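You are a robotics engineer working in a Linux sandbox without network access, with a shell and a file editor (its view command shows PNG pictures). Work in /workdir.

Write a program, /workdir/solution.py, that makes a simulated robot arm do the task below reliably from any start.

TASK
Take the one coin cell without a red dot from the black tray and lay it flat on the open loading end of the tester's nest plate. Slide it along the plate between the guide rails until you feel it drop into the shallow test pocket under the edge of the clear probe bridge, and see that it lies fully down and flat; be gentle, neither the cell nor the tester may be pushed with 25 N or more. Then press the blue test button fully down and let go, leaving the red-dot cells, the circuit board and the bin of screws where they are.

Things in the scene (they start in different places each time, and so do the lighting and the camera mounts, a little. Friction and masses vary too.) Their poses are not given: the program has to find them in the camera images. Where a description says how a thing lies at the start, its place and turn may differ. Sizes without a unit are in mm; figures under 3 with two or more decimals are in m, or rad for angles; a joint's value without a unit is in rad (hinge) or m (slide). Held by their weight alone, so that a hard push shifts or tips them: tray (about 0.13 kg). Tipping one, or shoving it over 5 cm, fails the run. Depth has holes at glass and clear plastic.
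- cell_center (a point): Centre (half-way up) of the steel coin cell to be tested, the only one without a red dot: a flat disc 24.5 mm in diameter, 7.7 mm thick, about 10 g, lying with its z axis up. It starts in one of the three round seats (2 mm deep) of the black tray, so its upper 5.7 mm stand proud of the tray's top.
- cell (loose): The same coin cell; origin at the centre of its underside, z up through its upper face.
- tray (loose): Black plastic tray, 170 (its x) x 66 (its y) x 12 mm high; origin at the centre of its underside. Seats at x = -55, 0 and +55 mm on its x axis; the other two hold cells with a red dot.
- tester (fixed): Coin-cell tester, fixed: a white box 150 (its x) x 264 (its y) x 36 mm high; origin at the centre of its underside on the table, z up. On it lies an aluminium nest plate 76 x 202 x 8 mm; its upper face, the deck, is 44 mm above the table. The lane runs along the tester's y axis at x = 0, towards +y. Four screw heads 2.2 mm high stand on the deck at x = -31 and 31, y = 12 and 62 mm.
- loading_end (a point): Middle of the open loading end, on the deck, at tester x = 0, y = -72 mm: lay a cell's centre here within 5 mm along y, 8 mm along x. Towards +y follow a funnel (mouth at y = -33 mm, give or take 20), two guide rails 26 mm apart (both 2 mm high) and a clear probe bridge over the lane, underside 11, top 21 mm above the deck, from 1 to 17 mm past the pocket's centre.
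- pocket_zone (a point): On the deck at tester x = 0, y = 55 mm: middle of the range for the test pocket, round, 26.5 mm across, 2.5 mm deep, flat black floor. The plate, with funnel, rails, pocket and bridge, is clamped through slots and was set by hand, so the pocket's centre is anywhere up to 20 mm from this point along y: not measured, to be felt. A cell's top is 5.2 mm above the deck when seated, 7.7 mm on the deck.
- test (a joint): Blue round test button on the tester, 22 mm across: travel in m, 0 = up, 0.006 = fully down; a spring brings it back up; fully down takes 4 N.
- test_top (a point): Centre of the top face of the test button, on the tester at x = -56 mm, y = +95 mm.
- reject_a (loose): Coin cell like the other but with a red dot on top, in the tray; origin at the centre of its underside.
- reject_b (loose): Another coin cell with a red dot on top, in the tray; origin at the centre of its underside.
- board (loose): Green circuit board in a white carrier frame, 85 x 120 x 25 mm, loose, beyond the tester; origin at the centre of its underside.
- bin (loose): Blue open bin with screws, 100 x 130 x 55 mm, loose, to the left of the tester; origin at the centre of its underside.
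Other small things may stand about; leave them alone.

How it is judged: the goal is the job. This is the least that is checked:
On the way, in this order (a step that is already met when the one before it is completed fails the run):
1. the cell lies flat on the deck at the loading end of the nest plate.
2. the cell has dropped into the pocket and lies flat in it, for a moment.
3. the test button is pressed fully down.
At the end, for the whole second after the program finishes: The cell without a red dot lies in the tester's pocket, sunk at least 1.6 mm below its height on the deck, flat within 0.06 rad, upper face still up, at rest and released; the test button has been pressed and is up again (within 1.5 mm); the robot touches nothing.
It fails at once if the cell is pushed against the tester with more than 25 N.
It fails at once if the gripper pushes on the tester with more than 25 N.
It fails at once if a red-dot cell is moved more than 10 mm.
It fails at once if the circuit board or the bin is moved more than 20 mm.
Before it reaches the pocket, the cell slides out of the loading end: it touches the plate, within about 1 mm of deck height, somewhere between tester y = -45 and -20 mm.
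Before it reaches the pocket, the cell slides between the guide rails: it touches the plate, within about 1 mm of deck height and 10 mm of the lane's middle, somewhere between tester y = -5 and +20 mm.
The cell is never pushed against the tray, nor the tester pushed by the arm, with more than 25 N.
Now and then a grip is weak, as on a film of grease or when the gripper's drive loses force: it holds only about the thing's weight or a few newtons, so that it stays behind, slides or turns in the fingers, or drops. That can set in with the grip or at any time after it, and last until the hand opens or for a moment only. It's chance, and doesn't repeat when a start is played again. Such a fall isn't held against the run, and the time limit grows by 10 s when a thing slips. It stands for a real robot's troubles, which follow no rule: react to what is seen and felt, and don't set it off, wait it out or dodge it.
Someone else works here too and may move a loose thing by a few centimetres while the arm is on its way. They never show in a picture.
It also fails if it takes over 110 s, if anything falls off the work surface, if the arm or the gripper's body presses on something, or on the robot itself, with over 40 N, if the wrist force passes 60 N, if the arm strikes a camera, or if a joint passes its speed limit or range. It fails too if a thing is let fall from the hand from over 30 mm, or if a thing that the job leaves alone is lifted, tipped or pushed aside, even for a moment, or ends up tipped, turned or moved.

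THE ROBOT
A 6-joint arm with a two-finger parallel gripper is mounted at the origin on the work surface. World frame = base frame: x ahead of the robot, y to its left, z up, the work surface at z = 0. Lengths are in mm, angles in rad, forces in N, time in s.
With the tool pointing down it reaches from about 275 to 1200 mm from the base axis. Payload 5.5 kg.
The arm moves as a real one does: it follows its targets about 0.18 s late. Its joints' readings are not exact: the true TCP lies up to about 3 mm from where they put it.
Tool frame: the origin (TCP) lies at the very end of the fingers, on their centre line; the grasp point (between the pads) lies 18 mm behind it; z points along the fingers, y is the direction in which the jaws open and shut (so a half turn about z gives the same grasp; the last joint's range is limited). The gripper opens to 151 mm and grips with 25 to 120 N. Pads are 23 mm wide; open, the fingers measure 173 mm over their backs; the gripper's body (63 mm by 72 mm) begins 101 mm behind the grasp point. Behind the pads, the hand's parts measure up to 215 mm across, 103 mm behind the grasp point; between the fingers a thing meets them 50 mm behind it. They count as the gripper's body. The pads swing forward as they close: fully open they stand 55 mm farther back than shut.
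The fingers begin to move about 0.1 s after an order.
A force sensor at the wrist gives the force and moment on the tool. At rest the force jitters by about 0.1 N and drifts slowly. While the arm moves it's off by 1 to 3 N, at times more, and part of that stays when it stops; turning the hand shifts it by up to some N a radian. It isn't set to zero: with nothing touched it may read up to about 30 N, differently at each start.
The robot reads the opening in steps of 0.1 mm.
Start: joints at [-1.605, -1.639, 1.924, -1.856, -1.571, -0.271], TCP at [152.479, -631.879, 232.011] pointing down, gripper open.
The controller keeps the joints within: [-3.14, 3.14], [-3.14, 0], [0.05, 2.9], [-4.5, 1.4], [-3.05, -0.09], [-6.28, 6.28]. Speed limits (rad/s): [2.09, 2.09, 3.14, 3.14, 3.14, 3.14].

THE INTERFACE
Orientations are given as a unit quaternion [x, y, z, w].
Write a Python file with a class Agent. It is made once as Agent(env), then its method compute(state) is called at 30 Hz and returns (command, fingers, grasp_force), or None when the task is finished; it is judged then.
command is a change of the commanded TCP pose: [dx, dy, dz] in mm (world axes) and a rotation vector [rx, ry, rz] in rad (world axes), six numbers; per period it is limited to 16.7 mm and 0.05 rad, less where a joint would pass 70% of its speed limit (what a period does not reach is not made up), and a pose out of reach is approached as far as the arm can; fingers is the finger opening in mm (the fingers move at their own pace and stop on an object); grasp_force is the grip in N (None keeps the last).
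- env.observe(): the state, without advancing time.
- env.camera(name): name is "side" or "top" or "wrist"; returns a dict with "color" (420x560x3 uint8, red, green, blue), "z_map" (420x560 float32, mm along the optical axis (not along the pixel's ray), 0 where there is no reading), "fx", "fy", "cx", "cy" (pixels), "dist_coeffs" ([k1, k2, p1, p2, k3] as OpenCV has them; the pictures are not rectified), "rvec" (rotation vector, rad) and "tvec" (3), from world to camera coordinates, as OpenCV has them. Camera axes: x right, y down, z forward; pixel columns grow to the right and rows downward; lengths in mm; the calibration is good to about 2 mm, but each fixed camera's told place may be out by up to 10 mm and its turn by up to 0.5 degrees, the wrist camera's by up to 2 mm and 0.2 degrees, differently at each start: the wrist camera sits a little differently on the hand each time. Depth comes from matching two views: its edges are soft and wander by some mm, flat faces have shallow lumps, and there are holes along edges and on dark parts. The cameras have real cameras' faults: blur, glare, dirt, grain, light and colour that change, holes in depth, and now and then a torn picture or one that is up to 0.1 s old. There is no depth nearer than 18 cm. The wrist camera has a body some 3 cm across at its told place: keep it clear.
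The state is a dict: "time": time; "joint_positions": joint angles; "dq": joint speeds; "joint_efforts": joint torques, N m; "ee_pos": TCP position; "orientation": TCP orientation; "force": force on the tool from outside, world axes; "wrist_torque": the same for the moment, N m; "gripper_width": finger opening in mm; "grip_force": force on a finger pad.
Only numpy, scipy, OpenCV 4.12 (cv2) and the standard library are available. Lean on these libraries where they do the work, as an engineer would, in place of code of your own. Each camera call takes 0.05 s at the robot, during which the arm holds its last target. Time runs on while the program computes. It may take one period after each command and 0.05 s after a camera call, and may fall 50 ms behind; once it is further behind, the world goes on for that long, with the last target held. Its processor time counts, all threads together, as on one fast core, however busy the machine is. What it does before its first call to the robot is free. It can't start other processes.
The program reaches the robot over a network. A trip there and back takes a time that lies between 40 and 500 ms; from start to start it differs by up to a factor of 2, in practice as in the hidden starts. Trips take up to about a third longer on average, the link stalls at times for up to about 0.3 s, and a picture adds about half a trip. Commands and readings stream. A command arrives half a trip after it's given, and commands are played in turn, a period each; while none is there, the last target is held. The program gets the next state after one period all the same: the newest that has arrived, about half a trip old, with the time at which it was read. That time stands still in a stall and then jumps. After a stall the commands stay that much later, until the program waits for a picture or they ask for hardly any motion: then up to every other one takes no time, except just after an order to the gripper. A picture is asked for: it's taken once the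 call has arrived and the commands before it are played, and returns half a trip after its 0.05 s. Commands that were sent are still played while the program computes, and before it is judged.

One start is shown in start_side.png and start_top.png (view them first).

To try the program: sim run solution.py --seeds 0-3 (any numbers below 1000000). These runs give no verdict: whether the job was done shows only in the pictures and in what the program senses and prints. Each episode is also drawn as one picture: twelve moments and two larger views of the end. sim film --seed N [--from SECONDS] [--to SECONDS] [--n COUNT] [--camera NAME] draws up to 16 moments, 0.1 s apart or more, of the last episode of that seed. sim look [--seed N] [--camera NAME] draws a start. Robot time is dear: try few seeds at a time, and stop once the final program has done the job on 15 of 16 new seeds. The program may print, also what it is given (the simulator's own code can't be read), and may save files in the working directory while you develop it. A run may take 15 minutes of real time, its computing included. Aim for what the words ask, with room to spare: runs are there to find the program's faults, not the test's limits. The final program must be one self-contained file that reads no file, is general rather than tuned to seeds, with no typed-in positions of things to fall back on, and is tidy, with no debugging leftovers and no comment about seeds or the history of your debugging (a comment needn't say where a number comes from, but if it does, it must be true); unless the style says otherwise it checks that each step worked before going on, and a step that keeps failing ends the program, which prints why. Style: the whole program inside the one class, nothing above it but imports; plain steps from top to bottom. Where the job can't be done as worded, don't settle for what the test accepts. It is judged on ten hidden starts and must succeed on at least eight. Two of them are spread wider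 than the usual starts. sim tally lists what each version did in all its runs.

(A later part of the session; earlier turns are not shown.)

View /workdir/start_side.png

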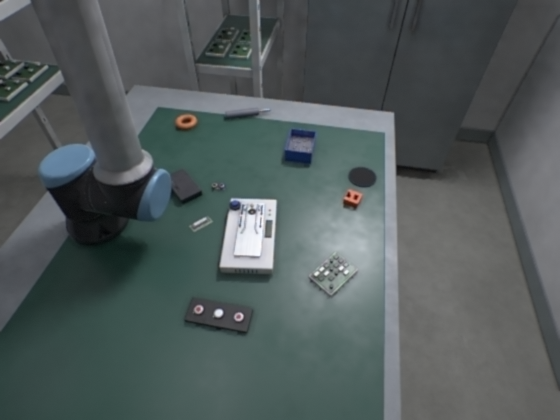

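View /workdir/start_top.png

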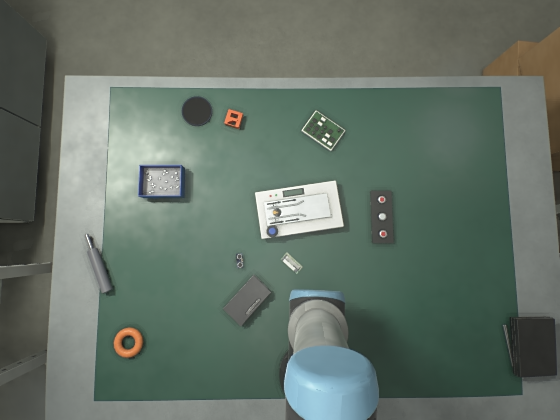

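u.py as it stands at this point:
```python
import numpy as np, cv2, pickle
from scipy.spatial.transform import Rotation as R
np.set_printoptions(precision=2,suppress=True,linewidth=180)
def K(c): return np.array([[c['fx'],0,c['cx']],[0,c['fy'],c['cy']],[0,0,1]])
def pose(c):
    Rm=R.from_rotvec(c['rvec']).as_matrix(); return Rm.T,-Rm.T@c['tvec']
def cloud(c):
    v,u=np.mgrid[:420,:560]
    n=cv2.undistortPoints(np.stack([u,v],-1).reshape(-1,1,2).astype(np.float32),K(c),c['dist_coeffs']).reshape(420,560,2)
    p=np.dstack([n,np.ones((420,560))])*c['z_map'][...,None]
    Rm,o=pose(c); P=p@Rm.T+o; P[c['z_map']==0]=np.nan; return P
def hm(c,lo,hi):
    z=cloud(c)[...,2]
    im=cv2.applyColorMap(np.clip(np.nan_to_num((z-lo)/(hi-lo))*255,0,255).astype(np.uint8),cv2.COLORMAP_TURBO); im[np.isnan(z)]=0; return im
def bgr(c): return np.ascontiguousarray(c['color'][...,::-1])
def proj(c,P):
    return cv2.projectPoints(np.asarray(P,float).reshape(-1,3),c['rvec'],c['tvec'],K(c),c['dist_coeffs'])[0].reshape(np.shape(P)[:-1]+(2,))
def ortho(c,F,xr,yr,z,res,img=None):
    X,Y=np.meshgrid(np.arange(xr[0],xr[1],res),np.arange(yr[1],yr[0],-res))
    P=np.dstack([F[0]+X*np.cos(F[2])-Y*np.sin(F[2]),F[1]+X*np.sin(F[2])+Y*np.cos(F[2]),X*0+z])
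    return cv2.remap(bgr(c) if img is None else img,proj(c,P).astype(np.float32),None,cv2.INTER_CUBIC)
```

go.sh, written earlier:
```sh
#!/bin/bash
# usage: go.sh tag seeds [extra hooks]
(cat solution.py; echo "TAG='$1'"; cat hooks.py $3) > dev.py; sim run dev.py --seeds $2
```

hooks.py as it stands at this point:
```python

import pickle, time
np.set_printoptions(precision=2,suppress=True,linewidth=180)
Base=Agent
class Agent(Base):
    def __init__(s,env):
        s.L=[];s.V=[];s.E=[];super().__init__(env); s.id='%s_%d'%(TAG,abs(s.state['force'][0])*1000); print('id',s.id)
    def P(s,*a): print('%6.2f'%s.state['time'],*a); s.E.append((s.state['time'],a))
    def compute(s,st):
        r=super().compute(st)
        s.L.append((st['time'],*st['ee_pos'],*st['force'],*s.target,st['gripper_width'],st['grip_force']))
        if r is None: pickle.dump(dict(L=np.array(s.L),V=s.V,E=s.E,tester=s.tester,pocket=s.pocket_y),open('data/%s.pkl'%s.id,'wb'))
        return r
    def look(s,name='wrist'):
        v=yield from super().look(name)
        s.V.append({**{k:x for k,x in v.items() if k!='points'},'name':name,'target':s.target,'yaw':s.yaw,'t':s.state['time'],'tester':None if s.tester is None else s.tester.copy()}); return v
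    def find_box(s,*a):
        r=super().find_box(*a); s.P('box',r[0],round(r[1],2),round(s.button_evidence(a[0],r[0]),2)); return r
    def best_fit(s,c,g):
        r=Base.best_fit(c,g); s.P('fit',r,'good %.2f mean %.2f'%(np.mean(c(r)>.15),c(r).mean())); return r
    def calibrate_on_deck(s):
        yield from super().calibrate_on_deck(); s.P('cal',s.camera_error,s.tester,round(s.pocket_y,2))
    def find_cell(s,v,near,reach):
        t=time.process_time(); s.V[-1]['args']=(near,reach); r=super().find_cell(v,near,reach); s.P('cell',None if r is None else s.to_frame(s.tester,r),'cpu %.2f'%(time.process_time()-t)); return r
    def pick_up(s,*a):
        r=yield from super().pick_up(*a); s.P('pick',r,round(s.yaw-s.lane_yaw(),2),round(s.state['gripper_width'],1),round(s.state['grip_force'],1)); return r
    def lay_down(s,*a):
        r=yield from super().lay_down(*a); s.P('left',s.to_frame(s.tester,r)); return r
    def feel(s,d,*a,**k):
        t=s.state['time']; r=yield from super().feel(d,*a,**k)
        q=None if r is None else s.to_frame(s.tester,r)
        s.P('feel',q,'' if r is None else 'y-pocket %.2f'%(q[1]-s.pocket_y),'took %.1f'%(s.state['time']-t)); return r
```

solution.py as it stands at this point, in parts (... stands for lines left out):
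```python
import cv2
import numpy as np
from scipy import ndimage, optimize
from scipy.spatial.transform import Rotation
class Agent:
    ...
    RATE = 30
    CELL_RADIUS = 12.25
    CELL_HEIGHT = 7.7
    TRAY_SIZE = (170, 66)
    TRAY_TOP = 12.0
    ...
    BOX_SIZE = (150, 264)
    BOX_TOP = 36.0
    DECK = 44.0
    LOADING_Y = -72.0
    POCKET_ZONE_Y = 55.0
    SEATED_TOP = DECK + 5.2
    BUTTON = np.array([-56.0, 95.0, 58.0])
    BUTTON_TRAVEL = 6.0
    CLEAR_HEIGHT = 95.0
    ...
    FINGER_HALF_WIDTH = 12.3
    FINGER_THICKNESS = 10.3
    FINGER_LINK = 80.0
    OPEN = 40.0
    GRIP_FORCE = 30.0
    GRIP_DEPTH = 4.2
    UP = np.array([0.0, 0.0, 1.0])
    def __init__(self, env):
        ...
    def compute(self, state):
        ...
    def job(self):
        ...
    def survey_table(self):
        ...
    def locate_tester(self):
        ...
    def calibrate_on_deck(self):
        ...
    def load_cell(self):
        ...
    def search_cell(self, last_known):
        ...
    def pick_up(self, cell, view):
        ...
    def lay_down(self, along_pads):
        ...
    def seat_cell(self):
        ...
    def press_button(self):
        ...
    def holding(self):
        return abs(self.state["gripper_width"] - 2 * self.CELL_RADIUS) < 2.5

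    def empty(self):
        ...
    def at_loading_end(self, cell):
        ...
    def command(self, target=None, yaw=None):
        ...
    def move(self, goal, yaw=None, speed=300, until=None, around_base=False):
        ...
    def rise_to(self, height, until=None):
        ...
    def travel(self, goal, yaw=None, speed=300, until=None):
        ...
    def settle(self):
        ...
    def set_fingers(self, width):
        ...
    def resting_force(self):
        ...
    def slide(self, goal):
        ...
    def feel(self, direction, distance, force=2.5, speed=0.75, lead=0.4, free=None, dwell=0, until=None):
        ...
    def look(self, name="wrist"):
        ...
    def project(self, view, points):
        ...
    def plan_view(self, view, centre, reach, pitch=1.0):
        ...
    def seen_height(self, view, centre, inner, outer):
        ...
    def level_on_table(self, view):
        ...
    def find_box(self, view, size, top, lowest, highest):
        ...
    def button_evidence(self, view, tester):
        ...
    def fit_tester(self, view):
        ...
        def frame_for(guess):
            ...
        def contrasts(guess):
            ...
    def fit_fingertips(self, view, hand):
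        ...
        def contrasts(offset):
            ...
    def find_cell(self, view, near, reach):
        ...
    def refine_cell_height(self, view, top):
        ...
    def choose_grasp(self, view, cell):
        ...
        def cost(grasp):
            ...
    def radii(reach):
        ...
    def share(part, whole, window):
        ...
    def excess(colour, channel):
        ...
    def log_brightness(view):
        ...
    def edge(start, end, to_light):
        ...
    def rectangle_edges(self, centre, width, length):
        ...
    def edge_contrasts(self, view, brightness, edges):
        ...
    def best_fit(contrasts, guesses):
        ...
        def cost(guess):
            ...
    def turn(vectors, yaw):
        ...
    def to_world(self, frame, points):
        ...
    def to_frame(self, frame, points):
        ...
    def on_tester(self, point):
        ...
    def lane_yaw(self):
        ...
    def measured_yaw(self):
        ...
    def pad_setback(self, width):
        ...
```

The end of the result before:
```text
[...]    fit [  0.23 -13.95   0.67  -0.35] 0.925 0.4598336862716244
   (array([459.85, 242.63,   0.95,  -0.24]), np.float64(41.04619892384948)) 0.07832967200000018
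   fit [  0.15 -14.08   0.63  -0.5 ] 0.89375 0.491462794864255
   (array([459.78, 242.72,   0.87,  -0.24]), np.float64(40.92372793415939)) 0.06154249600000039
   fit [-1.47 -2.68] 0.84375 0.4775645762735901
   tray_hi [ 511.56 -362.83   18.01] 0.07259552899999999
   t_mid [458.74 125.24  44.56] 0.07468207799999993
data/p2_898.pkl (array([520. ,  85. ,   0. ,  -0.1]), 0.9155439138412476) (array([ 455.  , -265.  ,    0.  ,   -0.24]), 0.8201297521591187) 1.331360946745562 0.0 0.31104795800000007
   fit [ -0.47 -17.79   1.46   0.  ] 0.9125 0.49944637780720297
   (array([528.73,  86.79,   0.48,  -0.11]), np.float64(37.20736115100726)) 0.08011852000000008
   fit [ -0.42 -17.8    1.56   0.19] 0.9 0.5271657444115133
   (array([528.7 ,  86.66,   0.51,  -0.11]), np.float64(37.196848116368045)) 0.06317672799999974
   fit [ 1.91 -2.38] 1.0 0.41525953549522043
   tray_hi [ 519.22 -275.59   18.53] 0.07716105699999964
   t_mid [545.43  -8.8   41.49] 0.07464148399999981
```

```bash
cd /workdir; ./go.sh a 10; cat > sh.py <<'E'
from u import *
import sys
d=pickle.load(open('data/%s.pkl'%sys.argv[1],'rb'))
V=[v for v in d['V'] if v['name']=='wrist']
if len(sys.argv)>2: V=V[int(sys.argv[2]):int(sys.argv[3])]
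T=[np.vstack([cv2.putText(bgr(v)[:300,90:450].copy(),'%.1f'%v['t'],(5,20),0,.6,(0,255,255),2),hm(v,-5,60)[:300,90:450]]) for v in V]
while len(T)%5: T.append(T[0]*0)
cv2.imwrite('m.png',np.vstack([np.hstack(T[i:i+5]) for i in range(0,len(T),5)]))
E
python3 sh.py a_1602
```

View /workdir/m.png

```text
seed 10: ran (66.87 s, 0.44 s of it while the program computed)
  peaks (forces smoothed over 0.04 s; joint_speed as a share of its limit): {'wrist_N': 10.25, 'joint_speed': 0.34}
  printed:
    id a_1602
      0.00 box [515.   100.     0.    -0.17] 0.93 1.72
      0.00 box [ 450.   -275.      0.     -0.52] 0.81 0.0
      4.80 fit [-0.32  0.37  1.3  -0.49] good 0.94 mean 0.58
     15.13 feel [  0.04 -74.01  44.24] y-pocket -129.38 took 7.2
     15.40 fit [-1.08 -0.74] good 1.00 mean 0.46
     15.40 cal [1.08 0.74 0.43] [518.69  99.7    0.83  -0.18] 55.37
     18.17 cell [  58.05 -400.63   18.07] cpu 0.07
     20.79 cell [  57.84 -400.17   17.33] cpu 0.02
     24.37 pick None 0.0 39.8 0.0
     26.23 cell [  58.28 -400.49   17.76] cpu 0.07
     28.77 cell [  57.82 -400.38   17.37] cpu 0.02
     32.49 pick None 0.0 39.4 0.0
     34.51 cell [  58.15 -400.51   17.68] cpu 0.07
     36.92 cell [  57.83 -400.54   17.26] cpu 0.02
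     40.50 pick None 0.0 39.5 0.0
     42.35 cell [  58.02 -400.45   17.93] cpu 0.07
     44.80 cell [  57.75 -400.6    17.29] cpu 0.02
     48.35 pick None 0.0 39.5 0.0
     50.26 cell [  57.85 -400.56   17.88] cpu 0.07
     52.91 cell [  57.49 -400.48   17.29] cpu 0.02
     56.58 pick None 0.0 40.0 0.0
     58.45 cell [  57.62 -400.41   17.7 ] cpu 0.07
     60.89 cell [  57.37 -400.66   17.39] cpu 0.02
     64.51 pick None 0.0 40.0 0.0
    Stopped: the cell could not be brought to the loading end.
seed 10 drawn, picture: /workdir/pics/film_7_10.png
1 run
```

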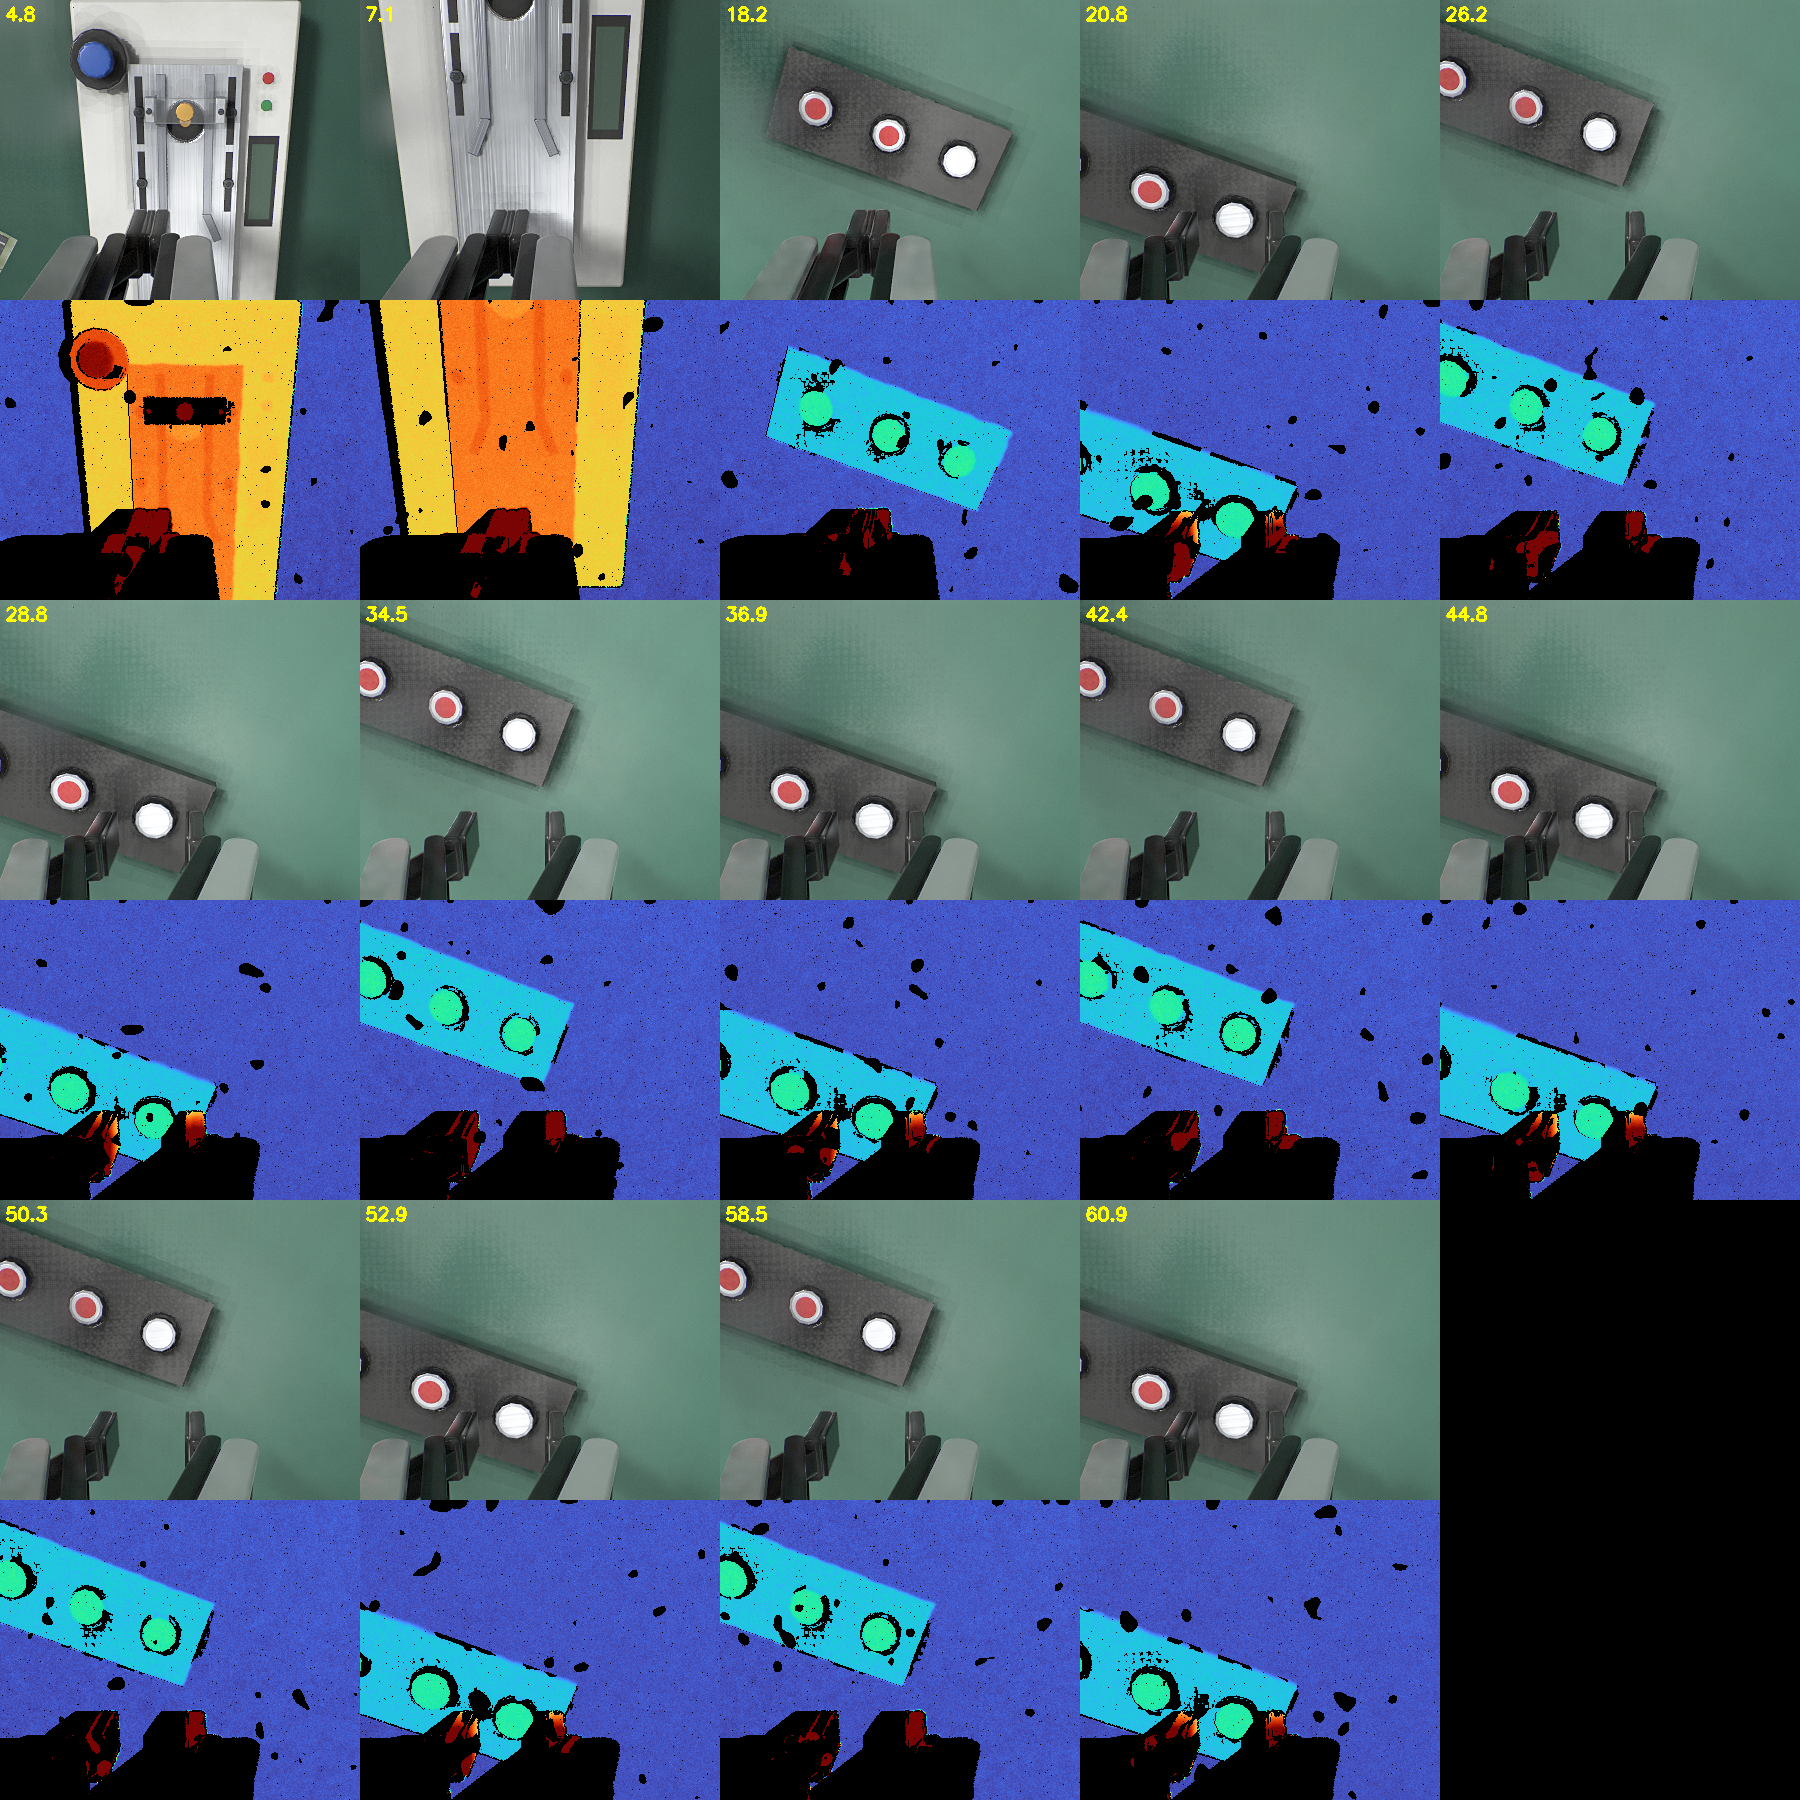

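```bash
cd /workdir; cat > lg.py <<'E'
from u import *
import sys
d=pickle.load(open('data/%s.pkl'%sys.argv[1],'rb'));L=d['L'];T=d['tester'];M=R.from_rotvec([0,0,T[3]]).as_matrix()
print('t  pos  force  lead  width grip')
for r in L[(L[:,0]>float(sys.argv[2]))&(L[:,0]<float(sys.argv[3]))][::int(sys.argv[4])]: print('%.2f'%r[0],(r[1:4]-T[:3])@M,r[4:7]@M,(r[7:10]-r[1:4])@M,r[10:])
E
python3 lg.py a_1602 22 24.4 2; python3 lg.py a_1602 14.5 15.8 2
```

```text
t  pos  force  lead  width grip
22.02 [  58.1  -400.56   27.1 ] [2.38 6.86 4.12] [ -0.26   0.39 -12.23] [40.02  0.  ]
22.13 [  57.85 -400.25   23.46] [2.5  6.91 4.18] [-0.01  0.08 -9.69] [40.02  0.  ]
22.21 [  57.82 -400.19   22.12] [2.3  7.1  4.24] [ 0.03  0.02 -9.2 ] [40.02  0.  ]
22.27 [  57.82 -400.18   21.21] [2.49 7.32 4.61] [ 0.02  0.01 -8.84] [40.02  0.  ]
22.34 [  57.85 -400.18   20.31] [2.31 7.14 4.98] [-0.01  0.01 -8.12] [40.02  0.  ]
22.41 [  57.86 -400.19   19.3 ] [2.3  7.3  4.67] [-0.02  0.02 -7.11] [40.02  0.  ]
22.48 [  57.86 -400.18   18.17] [2.19 7.05 4.74] [-0.02  0.01 -5.98] [40.02  0.  ]
22.52 [  57.85 -400.18   17.27] [2.32 7.03 4.43] [-0.01  0.01 -5.08] [40.02  0.  ]
22.59 [  57.85 -400.18   16.06] [2.11 7.33 4.17] [-0.    0.   -3.88] [40.02  0.  ]
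22.64 [  57.84 -400.17   15.2 ] [2.5  6.93 4.6 ] [ 0.    0.   -3.01] [40.02  0.  ]
22.68 [  57.83 -400.17   14.66] [2.43 7.23 4.17] [ 0.01 -0.01 -2.47] [40.02  0.  ]
22.74 [  57.83 -400.16   13.73] [2.58 7.08 4.49] [ 0.02 -0.01 -1.55] [40.02  0.  ]
22.88 [  57.8  -400.15   12.62] [1.92 6.86 4.43] [ 0.04 -0.02 -0.43] [40.02  0.  ]
22.94 [  57.82 -400.16   12.41] [1.7  7.14 4.54] [ 0.02 -0.01 -0.22] [40.02  0.  ]
23.00 [  57.83 -400.16   12.31] [1.96 7.28 4.41] [ 0.01 -0.01 -0.12] [40.02  0.  ]
23.05 [  57.83 -400.16   12.26] [1.88 7.22 4.57] [ 0.01 -0.01 -0.07] [40.02  0.  ]
23.12 [  57.84 -400.16   12.23] [1.87 7.04 4.4 ] [ 0.   -0.01 -0.04] [40.02  0.  ]
23.13 [  57.83 -400.17   12.22] [1.85 7.26 4.72] [ 0.01 -0.   -0.03] [40.02  0.  ]
23.20 [  57.84 -400.17   12.21] [1.94 7.14 4.45] [ 0.    0.   -0.02] [40.02  0.  ]
23.33 [  57.84 -400.17   12.19] [1.98 7.14 4.62] [ 0.   -0.   -0.01] [40.02  0.  ]
23.41 [  57.84 -400.17   12.19] [1.81 7.15 4.69] [ 0.   -0.01 -0.  ] [40.02  0.  ]
23.48 [  57.84 -400.17   12.19] [1.75 7.17 4.63] [-0. -0. -0.] [34.89  0.  ]
23.53 [  57.84 -400.17   12.19] [1.75 7.19 4.52] [ 0.  0. -0.] [25.74  0.  ]
23.61 [  58.18 -400.43   12.55] [1.46 7.84 9.57] [-0.34  0.26 -0.36] [20.98 29.69]
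23.68 [  58.17 -400.43   12.55] [1.64 7.59 9.89] [-0.33  0.26 -0.36] [20.98 29.72]
23.74 [  58.18 -400.43   12.55] [1.63 7.66 9.79] [-0.33  0.26 -0.36] [20.98 29.72]
23.81 [  58.17 -400.42   12.55] [1.57 7.52 9.81] [-0.33  0.25 -0.36] [20.98 29.72]
23.86 [  58.17 -400.43   12.55] [1.6  7.67 9.96] [-0.33  0.26 -0.36] [20.98 29.72]
23.93 [  58.18 -400.42   12.55] [1.48 7.69 9.72] [-0.33  0.25 -0.36] [20.98 29.72]
23.98 [  58.18 -400.43   12.55] [1.62 7.69 9.73] [-0.34  0.25 -0.36] [20.98 29.72]
24.04 [  58.17 -400.43   12.55] [1.49 7.66 9.77] [-0.33  0.26 -0.36] [20.98 29.72]
24.13 [  58.18 -400.43   12.55] [1.57 7.78 9.93] [-0.33  0.26 -0.36] [20.98 29.72]
24.20 [  58.17 -400.43   12.55] [1.52 7.65 9.86] [-0.33  0.26 -0.36] [20.98 29.72]
24.27 [  57.99 -400.29   12.37] [2.19 7.32 4.96] [-0.15  0.12 -0.18] [27.33  0.  ]
24.33 [  57.86 -400.18   12.22] [2.14 7.16 4.66] [-0.02  0.01 -0.03] [37.94  0.  ]
t  pos  force  lead  width grip
14.51 [  0.75 -75.08  44.34] [2.02 7.44 4.74] [-0.   0.  -0.4] [0. 0.]
14.57 [  0.75 -75.08  44.29] [2.13 7.2  4.7 ] [-0.    0.01 -0.4 ] [0. 0.]
14.64 [  0.75 -75.08  44.24] [2.17 7.34 4.79] [ 0.   0.  -0.4] [0. 0.]
14.69 [  0.75 -75.08  44.22] [2.03 7.44 4.69] [ 0.   0.  -0.4] [0. 0.]
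14.76 [  0.76 -75.08  44.18] [2.15 7.27 4.62] [-0.01  0.   -0.4 ] [0. 0.]
14.84 [  0.75 -75.08  44.12] [2.16 7.44 4.48] [ 0.    0.   -0.39] [0. 0.]
14.89 [  0.75 -75.08  44.09] [2.2  7.31 4.67] [ 0.  -0.  -0.4] [-0.  0.]
14.95 [  0.75 -75.08  44.06] [2.05 7.37 4.64] [-0.   0.  -0.4] [0.   0.01]
15.04 [  0.77 -75.08  44.02] [1.33 7.33 6.38] [-0.02  0.   -0.4 ] [0.   0.93]
15.11 [  0.79 -75.08  44.  ] [0.75 7.47 7.86] [-0.04  0.01  0.  ] [0.   1.58]
15.17 [  0.81 -75.09  43.99] [0.26 7.46 8.62] [-0.06  0.01  2.09] [0.   2.05]
15.23 [  0.82 -75.09  43.98] [-0.46  7.42  9.66] [-0.07  0.01  7.36] [0.   2.57]
15.32 [  0.84 -75.09  43.97] [-1.06  7.59 10.95] [-0.09  0.01 13.35] [0.   3.27]
15.37 [  0.85 -75.09  43.96] [-1.35  7.38 11.84] [-0.1   0.01 17.27] [0.   3.68]
15.40 [  0.86 -75.09  43.95] [-1.76  7.72 12.27] [-0.11  0.01 17.81] [0.   3.92]
15.47 [  0.87 -75.09  43.94] [-2.3   7.62 13.32] [-0.12 -1.09 17.89] [0.  4.4]
15.57 [  0.87 -75.09  43.98] [-1.31  7.57 10.76] [-0.13 -4.39 18.08] [0.   3.24]
15.62 [  0.72 -75.07  44.15] [2.12 7.38 3.76] [-0.01 -9.85 18.27] [0. 0.]
15.69 [  0.6  -75.07  45.5 ] [1.51 6.86 3.87] [  0.09 -17.38  17.41] [0. 0.]
15.78 [  0.58 -75.07  49.56] [2.12 7.07 4.27] [  0.07 -26.9   13.98] [0. 0.]
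```

```bash
cd /workdir; sed -i 's/return abs(self.state\["gripper_width"\] - 2 \* self.CELL_RADIUS) < 2.5/return 16 < self.state["gripper_width"] < 27/' solution.py
cat > h2.py <<'E'
B2=Agent
class Agent(B2):
    def calibrate_on_deck(s):
        yield from super().calibrate_on_deck()
        for w,z in((21,1),(40,0)):
            yield from s.set_fingers(w)
            yield from s.move(s.on_tester([0,-74,44+z]))
            yield from s.feel(-s.UP,5)
            yield from s.rise_to(s.target[2]+2)
        yield from s.look()
    def lay_down(s,a):
        yield from s.rise_to(s.target[2]+8)
        yield from s.look()
        return (yield from super().lay_down(a))
E
./go.sh a 10 h2.py; python3 sh.py a_1602
```

View /workdir/m.png

```text
seed 10: ran (90.07 s, 0.4 s of it while the program computed)
  peaks (forces smoothed over 0.04 s; joint_speed as a share of its limit): {'wrist_N': 10.81, 'joint_speed': 0.34}
  printed:
    id a_1602
      0.00 box [515.   100.     0.    -0.17] 0.93 1.72
      0.00 box [ 450.   -275.      0.     -0.52] 0.81 0.0
      4.80 fit [-0.32  0.37  1.3  -0.49] good 0.94 mean 0.58
     15.13 feel [  0.04 -74.01  44.24] y-pocket -129.38 took 7.2
     15.40 fit [-1.08 -0.74] good 1.00 mean 0.46
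     15.40 cal [1.08 0.74 0.43] [518.69  99.7    0.83  -0.18] 55.37
     20.73 feel [  0.03 -74.    43.24] y-pocket -129.37 took 4.3
     27.17 feel [  0.04 -74.    41.32] y-pocket -129.37 took 5.6
     31.66 cell [  58.12 -400.57   18.01] cpu 0.07
     34.25 cell [  57.85 -400.19   17.45] cpu 0.02
     37.25 pick 0 0.0 21.0 29.7
     50.87 feel [  0.14 -72.02  46.94] y-pocket -127.39 took 8.7
     51.45 left [  0.15 -72.02  46.93]
     53.23 cell [ -0.04 -72.28  51.93] cpu 0.07
     69.07 feel [ 0.05 32.03 47.42] y-pocket -23.34 took 6.8
     76.61 feel [ 0.15 40.08 49.15] y-pocket -15.29 took 6.9
     85.55 feel [-55.87  95.04  51.92] y-pocket 39.66 took 5.1
    Done: the cell lies in the pocket and the test button was pressed.
seed 10 drawn, picture: /workdir/pics/film_8_10.png
1 run
```

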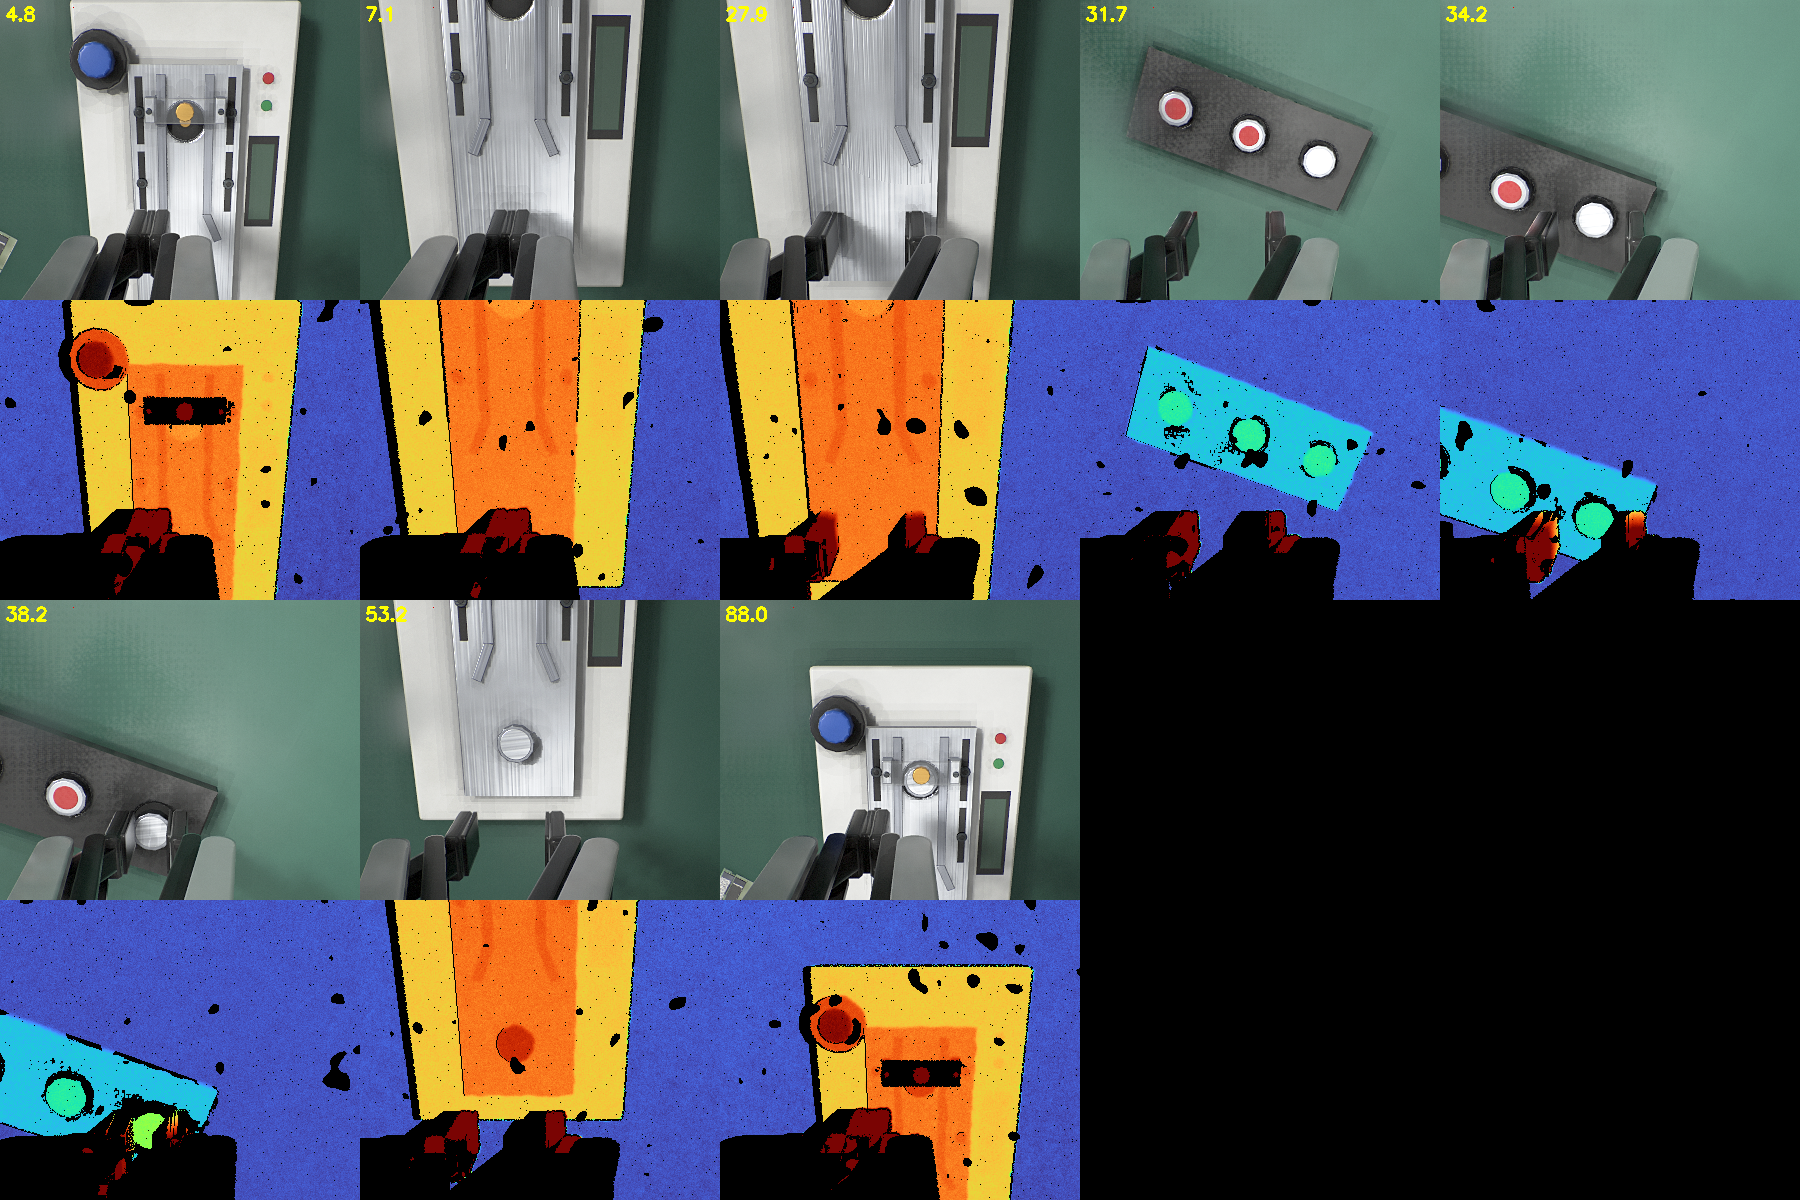

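```bash
cd /workdir; python3 lg.py a_1602 50.4 51.8 3; python3 lg.py a_1602 55 68 15; python3 lg.py a_1602 68.3 70.2 3;python3 lg.py a_1602 76.3 77.4 3; python3 lg.py a_1602 80 86.8 7
```

View /workdir/pics/film_8_10.png

```text
t  pos  force  lead  width grip
50.43 [ -0.01 -72.    47.11] [2.03 7.28 4.38] [ 0.01 -0.   -0.4 ] [20.86 30.04]
50.52 [ -0.   -72.    47.04] [2.27 7.39 4.43] [ 0.   0.  -0.4] [20.86 30.04]
50.56 [ -0.01 -72.    47.02] [2.24 7.37 4.44] [ 0.01 -0.   -0.4 ] [20.86 30.04]
50.73 [  0.08 -72.01  46.96] [1.84 7.24 6.25] [-0.08  0.01 -0.4 ] [20.86 30.23]
50.83 [  0.14 -72.02  46.94] [1.87 7.19 7.14] [-0.14  0.02  0.  ] [20.86 30.32]
50.92 [  0.17 -72.02  46.92] [1.74 7.14 7.66] [-0.17  0.02  0.02] [20.86 30.38]
51.01 [  0.22 -72.03  46.9 ] [1.41 7.1  8.11] [-0.22  0.03  0.03] [20.86 30.45]
51.11 [  0.25 -72.03  46.89] [1.35 7.24 8.63] [-0.25  0.03  0.05] [20.86 30.49]
51.12 [  0.26 -72.03  46.89] [1.47 7.02 8.55] [-0.26  0.03  0.05] [20.86 30.5 ]
51.12 [  0.26 -72.03  46.89] [1.47 7.02 8.55] [-0.26  0.03  0.05] [20.86 30.5 ]
51.42 [  0.02 -72.    46.88] [2.3  6.89 4.88] [-0.02  0.    0.06] [36.48  0.  ]
51.52 [  0.   -72.    46.91] [2.17 7.13 4.63] [-0.   -0.    3.75] [40.02  0.  ]
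51.62 [ -0.   -72.    46.93] [2.17 7.29 4.7 ] [ 0.    0.   10.31] [40.02  0.  ]
51.72 [  0.   -72.    46.94] [2.21 7.18 4.97] [-0.   -0.43 12.31] [40.02  0.  ]
t  pos  force  lead  width grip
55.01 [   0.01 -104.77   52.53] [2.61 7.11 4.63] [-0.01  0.22 -5.13] [-0.  0.]
55.52 [  -0.01 -104.55   47.43] [2.18 6.9  4.76] [ 0.01  0.07 -0.03] [0. 0.]
56.07 [   0.  -104.5   47.4] [2.38 7.01 4.87] [-0.    2.42 -0.  ] [0. 0.]
56.57 [  -0.   -102.55   47.4 ] [2.45 7.28 4.46] [ 0.    6.18 -0.  ] [0. 0.]
57.06 [  0.01 -97.74  47.41] [2.45 7.39 4.5 ] [-0.01 10.07 -0.01] [0. 0.]
57.58 [  0.   -89.36  47.41] [2.46 7.07 5.05] [-0.   12.94 -0.01] [0.   0.01]
58.07 [  0.01 -79.31  47.41] [2.52 6.74 4.23] [-0.01 16.07 -0.01] [0.   0.01]
58.56 [  0.   -66.81  47.4 ] [2.03 6.62 4.32] [-0. 18. -0.] [0.   0.01]
59.05 [  0.   -52.89  47.4 ] [1.81 7.06 4.57] [-0.   18.99 -0.  ] [0.   0.01]
59.55 [  0.01 -38.06  47.41] [2.66 7.29 4.6 ] [-0.01 18.75 -0.01] [0.   0.01]
60.06 [  0.01 -23.08  47.4 ] [2.49 6.76 5.19] [-0.01 17.27 -0.  ] [0.   0.01]
60.54 [ 0.01 -9.68 47.41] [1.97 7.42 4.67] [-0.01 15.56 -0.01] [0.   0.01]
61.02 [-0.    2.03 47.4 ] [1.81 6.64 4.39] [ 0.  13.1  0. ] [0.   0.01]
61.54 [-0.   12.48 47.4 ] [1.99 6.84 4.3 ] [ 0.    8.99 -0.  ] [0.   0.01]
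61.98 [-0.   18.96 47.4 ] [2.43 6.7  4.54] [ 0.    5.59 -0.  ] [0.   0.01]
62.57 [-0.  24.  47.4] [2.01 7.12 4.73] [ 0.    0.82 -0.  ] [-0.    0.02]
63.00 [-0.   24.81 47.4 ] [2.49 6.98 4.65] [ 0.    0.16 -0.  ] [0.   0.01]
63.53 [-0.   24.89 47.41] [2.36 7.06 4.6 ] [ 0.    0.8  -0.01] [-0.    0.01]
64.06 [-0.   25.59 47.4 ] [2.35 7.19 4.85] [ 0.    0.73 -0.  ] [0. 0.]
64.56 [ 0.   26.24 47.4 ] [2.12 6.93 4.97] [-0.    0.75 -0.  ] [0. 0.]
65.07 [-0.   26.89 47.4 ] [2.16 7.15 4.79] [0.   0.77 0.  ] [0. 0.]
65.55 [-0.   27.57 47.4 ] [2.29 7.32 4.63] [ 0.   0.8 -0. ] [-0.  0.]
66.03 [-0.   28.22 47.4 ] [2.16 7.07 4.72] [ 0.   0.8 -0. ] [0. 0.]
66.56 [-0.   28.94 47.41] [2.4  7.17 4.85] [ 0.    0.75 -0.01] [0. 0.]
67.06 [ 0.   29.57 47.41] [2.61 7.22 4.56] [-0.    0.78 -0.01] [0. 0.]
67.53 [-0.01 30.19 47.4 ] [2.52 6.96 4.46] [0.01 0.8  0.  ] [0. 0.]
t  pos  force  lead  width grip
68.33 [-0.01 31.26 47.4 ] [2.15 7.05 4.9 ] [ 0.01  0.79 -0.  ] [0.   0.01]
68.41 [-0.   31.37 47.4 ] [2.27 7.   4.78] [ 0.   0.8 -0. ] [0.   0.01]
68.49 [ 0.   31.49 47.41] [2.27 7.09 4.66] [-0.    0.8  -0.01] [0.   0.05]
68.62 [ 0.   31.65 47.41] [2.12 6.51 4.68] [-0.    0.79 -0.01] [-0.    0.23]
68.73 [ 0.01 31.76 47.41] [2.02 6.03 4.9 ] [-0.01  0.8  -0.01] [-0.    0.43]
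68.82 [ 0.01 31.85 47.41] [2.34 5.79 5.13] [-0.01  0.8  -0.01] [-0.    0.62]
68.93 [ 0.03 31.96 47.42] [2.24 5.12 5.04] [-0.03  0.8  -0.02] [-0.    0.93]
69.00 [ 0.04 32.01 47.42] [2.23 4.67 5.34] [-0.04  0.8  -0.02] [-0.    1.12]
69.10 [ 0.05 32.08 47.43] [2.27 4.3  5.42] [-0.03 -1.04 -0.02] [-0.   1.4]
69.23 [ 0.08 32.18 47.44] [2.23 3.18 5.6 ] [-0.03 -2.15  0.39] [-0.    1.84]
69.29 [ 0.09 32.22 47.45] [2.23 2.78 5.66] [-0.05 -2.19  4.53] [-0.    2.02]
69.41 [ 0.11 32.29 47.46] [2.26 2.04 6.  ] [-0.07 -1.76  5.99] [-0.    2.38]
69.53 [ 0.13 32.11 47.46] [2.07 3.32 5.59] [-0.11  4.05  5.43] [-0.    1.81]
69.63 [ 0.06 31.51 47.44] [2.31 6.6  4.53] [-0.06  8.57  5.06] [-0.    0.13]
69.73 [-0.07 30.69 47.89] [2.63 7.03 4.36] [0.07 9.38 4.61] [-0.  0.]
69.83 [-0.03 30.28 49.69] [2.65 7.06 4.22] [0.03 9.79 2.81] [-0.  0.]
69.93 [ 0.05 30.41 51.79] [2.29 6.42 4.82] [-0.05  9.66  0.71] [0. 0.]
70.03 [ 0.16 32.37 52.64] [2.14 6.59 4.76] [-0.16  7.7  -0.14] [0. 0.]
70.13 [ 0.08 36.4  52.68] [2.85 7.41 4.37] [-0.08  3.67 -0.18] [0. 0.]
t  pos  force  lead  width grip
76.31 [ 0.   40.07 49.21] [1.89 7.22 4.96] [-0.  -0.  -0.4] [0.   0.09]
76.39 [ 0.03 40.08 49.18] [1.89 6.9  5.75] [-0.03 -0.01 -0.4 ] [0.   0.55]
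76.44 [ 0.06 40.08 49.17] [1.9  7.05 6.2 ] [-0.06 -0.01 -0.4 ] [0.   0.75]
76.61 [ 0.16 40.08 49.14] [1.58 7.02 7.51] [-0.16 -0.01  0.42] [0.   1.42]
76.71 [ 0.22 40.09 49.13] [1.49 6.99 8.06] [-0.22 -0.02  3.95] [0.  1.7]
76.83 [ 0.26 40.09 49.11] [1.61 6.98 8.89] [-0.26 -0.02  6.45] [0.   2.08]
76.92 [ 0.3  40.09 49.1 ] [1.25 6.92 9.25] [-0.3  -0.02 16.15] [0.   2.28]
77.04 [ 0.32 40.1  49.09] [1.34 6.95 9.45] [-0.32 -0.03 29.77] [0.   2.45]
77.13 [ 0.13 40.08 49.27] [1.98 7.41 4.19] [-0.13 -0.01 41.21] [0. 0.]
77.23 [-0.07 40.06 50.71] [2.14 7.18 4.27] [ 0.07  0.01 44.29] [0. 0.]
77.33 [-0.07 40.06 53.06] [2.05 7.08 3.68] [-3.3   3.32 41.94] [0. 0.]
t  pos  force  lead  width grip
80.03 [-55.99  95.    60.86] [2.43 7.11 4.39] [-0.01 -0.   -5.13] [0. 0.]
80.24 [-55.98  95.01  59.74] [2.43 7.   4.55] [-0.02 -0.01 -5.92] [0. 0.]
80.50 [-55.97  95.01  57.3 ] [1.68 7.01 5.85] [-0.03 -0.01 -3.8 ] [0.   0.68]
80.73 [-55.95  95.01  54.99] [1.4  7.13 7.34] [-0.05 -0.01 -1.49] [0.   1.21]
80.96 [-55.95  95.02  53.81] [1.44 6.92 8.05] [-0.05 -0.02 -0.34] [0.   1.48]
81.14 [-55.94  95.02  53.65] [1.22 6.87 7.81] [-0.06 -0.02 -0.35] [0.   1.51]
81.43 [-55.94  95.01  53.61] [1.21 6.77 7.86] [-0.06 -0.01 -0.4 ] [0.   1.52]
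81.62 [-55.94  95.02  53.51] [1.35 6.97 7.92] [-0.06 -0.02 -0.4 ] [0.   1.54]
81.88 [-55.94  95.02  53.36] [1.14 6.8  8.03] [-0.06 -0.02 -0.4 ] [0.   1.58]
82.11 [-55.93  95.02  53.29] [1.04 6.77 8.2 ] [-0.07 -0.02 -0.4 ] [0.  1.6]
82.31 [-55.94  95.02  53.17] [1.03 6.89 8.02] [-0.06 -0.02 -0.4 ] [0.   1.62]
82.60 [-55.93  95.02  53.05] [1.   6.75 8.26] [-0.07 -0.02 -0.4 ] [0.   1.65]
82.82 [-55.94  95.02  52.94] [1.02 6.77 8.07] [-0.06 -0.02 -0.4 ] [0.   1.68]
83.07 [-55.93  95.02  52.81] [1.15 6.92 8.19] [-0.07 -0.02 -0.39] [0.   1.71]
83.28 [-55.94  95.02  52.73] [0.86 6.85 8.37] [-0.06 -0.02 -0.4 ] [0.   1.73]
83.52 [-55.94  95.02  52.61] [0.84 6.71 8.27] [-0.06 -0.02 -0.4 ] [0.   1.75]
83.74 [-55.93  95.02  52.51] [0.72 6.78 8.29] [-0.07 -0.02 -0.4 ] [0.   1.78]
83.99 [-55.93  95.02  52.39] [0.66 6.84 8.4 ] [-0.07 -0.02 -0.4 ] [0.  1.8]
84.21 [-55.93  95.02  52.29] [0.68 6.82 8.37] [-0.07 -0.02 -0.4 ] [0.   1.83]
84.44 [-55.93  95.02  52.19] [0.64 6.95 8.47] [-0.07 -0.02 -0.4 ] [0.   1.85]
84.68 [-55.93  95.02  52.08] [0.59 6.88 8.4 ] [-0.07 -0.02 -0.4 ] [0.   1.88]
84.90 [-55.93  95.02  51.99] [0.45 6.63 9.06] [-0.07 -0.02 -0.4 ] [0.   2.07]
85.14 [-55.89  95.03  51.94] [-0.28  6.36 10.9 ] [-0.11 -0.03 -0.4 ] [0.   3.06]
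85.40 [-55.86  95.04  51.89] [-1.51  6.21 13.12] [-0.14 -0.04 -0.37] [0.   4.09]
85.61 [-55.83  95.04  51.87] [-1.59  5.94 13.82] [-0.17 -0.04  0.44] [0.   4.58]
85.87 [-55.82  95.05  51.86] [-2.02  5.91 14.43] [-0.18 -0.05  6.  ] [0.   4.88]
86.09 [-55.93  95.02  52.16] [0.98 7.11 8.43] [-0.07 -0.02  9.33] [0.   1.85]
86.33 [-55.98  95.    55.53] [1.36 7.19 6.56] [-0.02 -0.   28.5 ] [0.   1.05]
86.57 [-55.97  95.01  60.12] [2.2  7.78 4.29] [ 0.85 -1.87 34.88] [0. 0.]
86.78 [-56.17  94.95  70.94] [2.24 7.21 4.02] [ 14.37 -29.99  24.06] [0. 0.]
```

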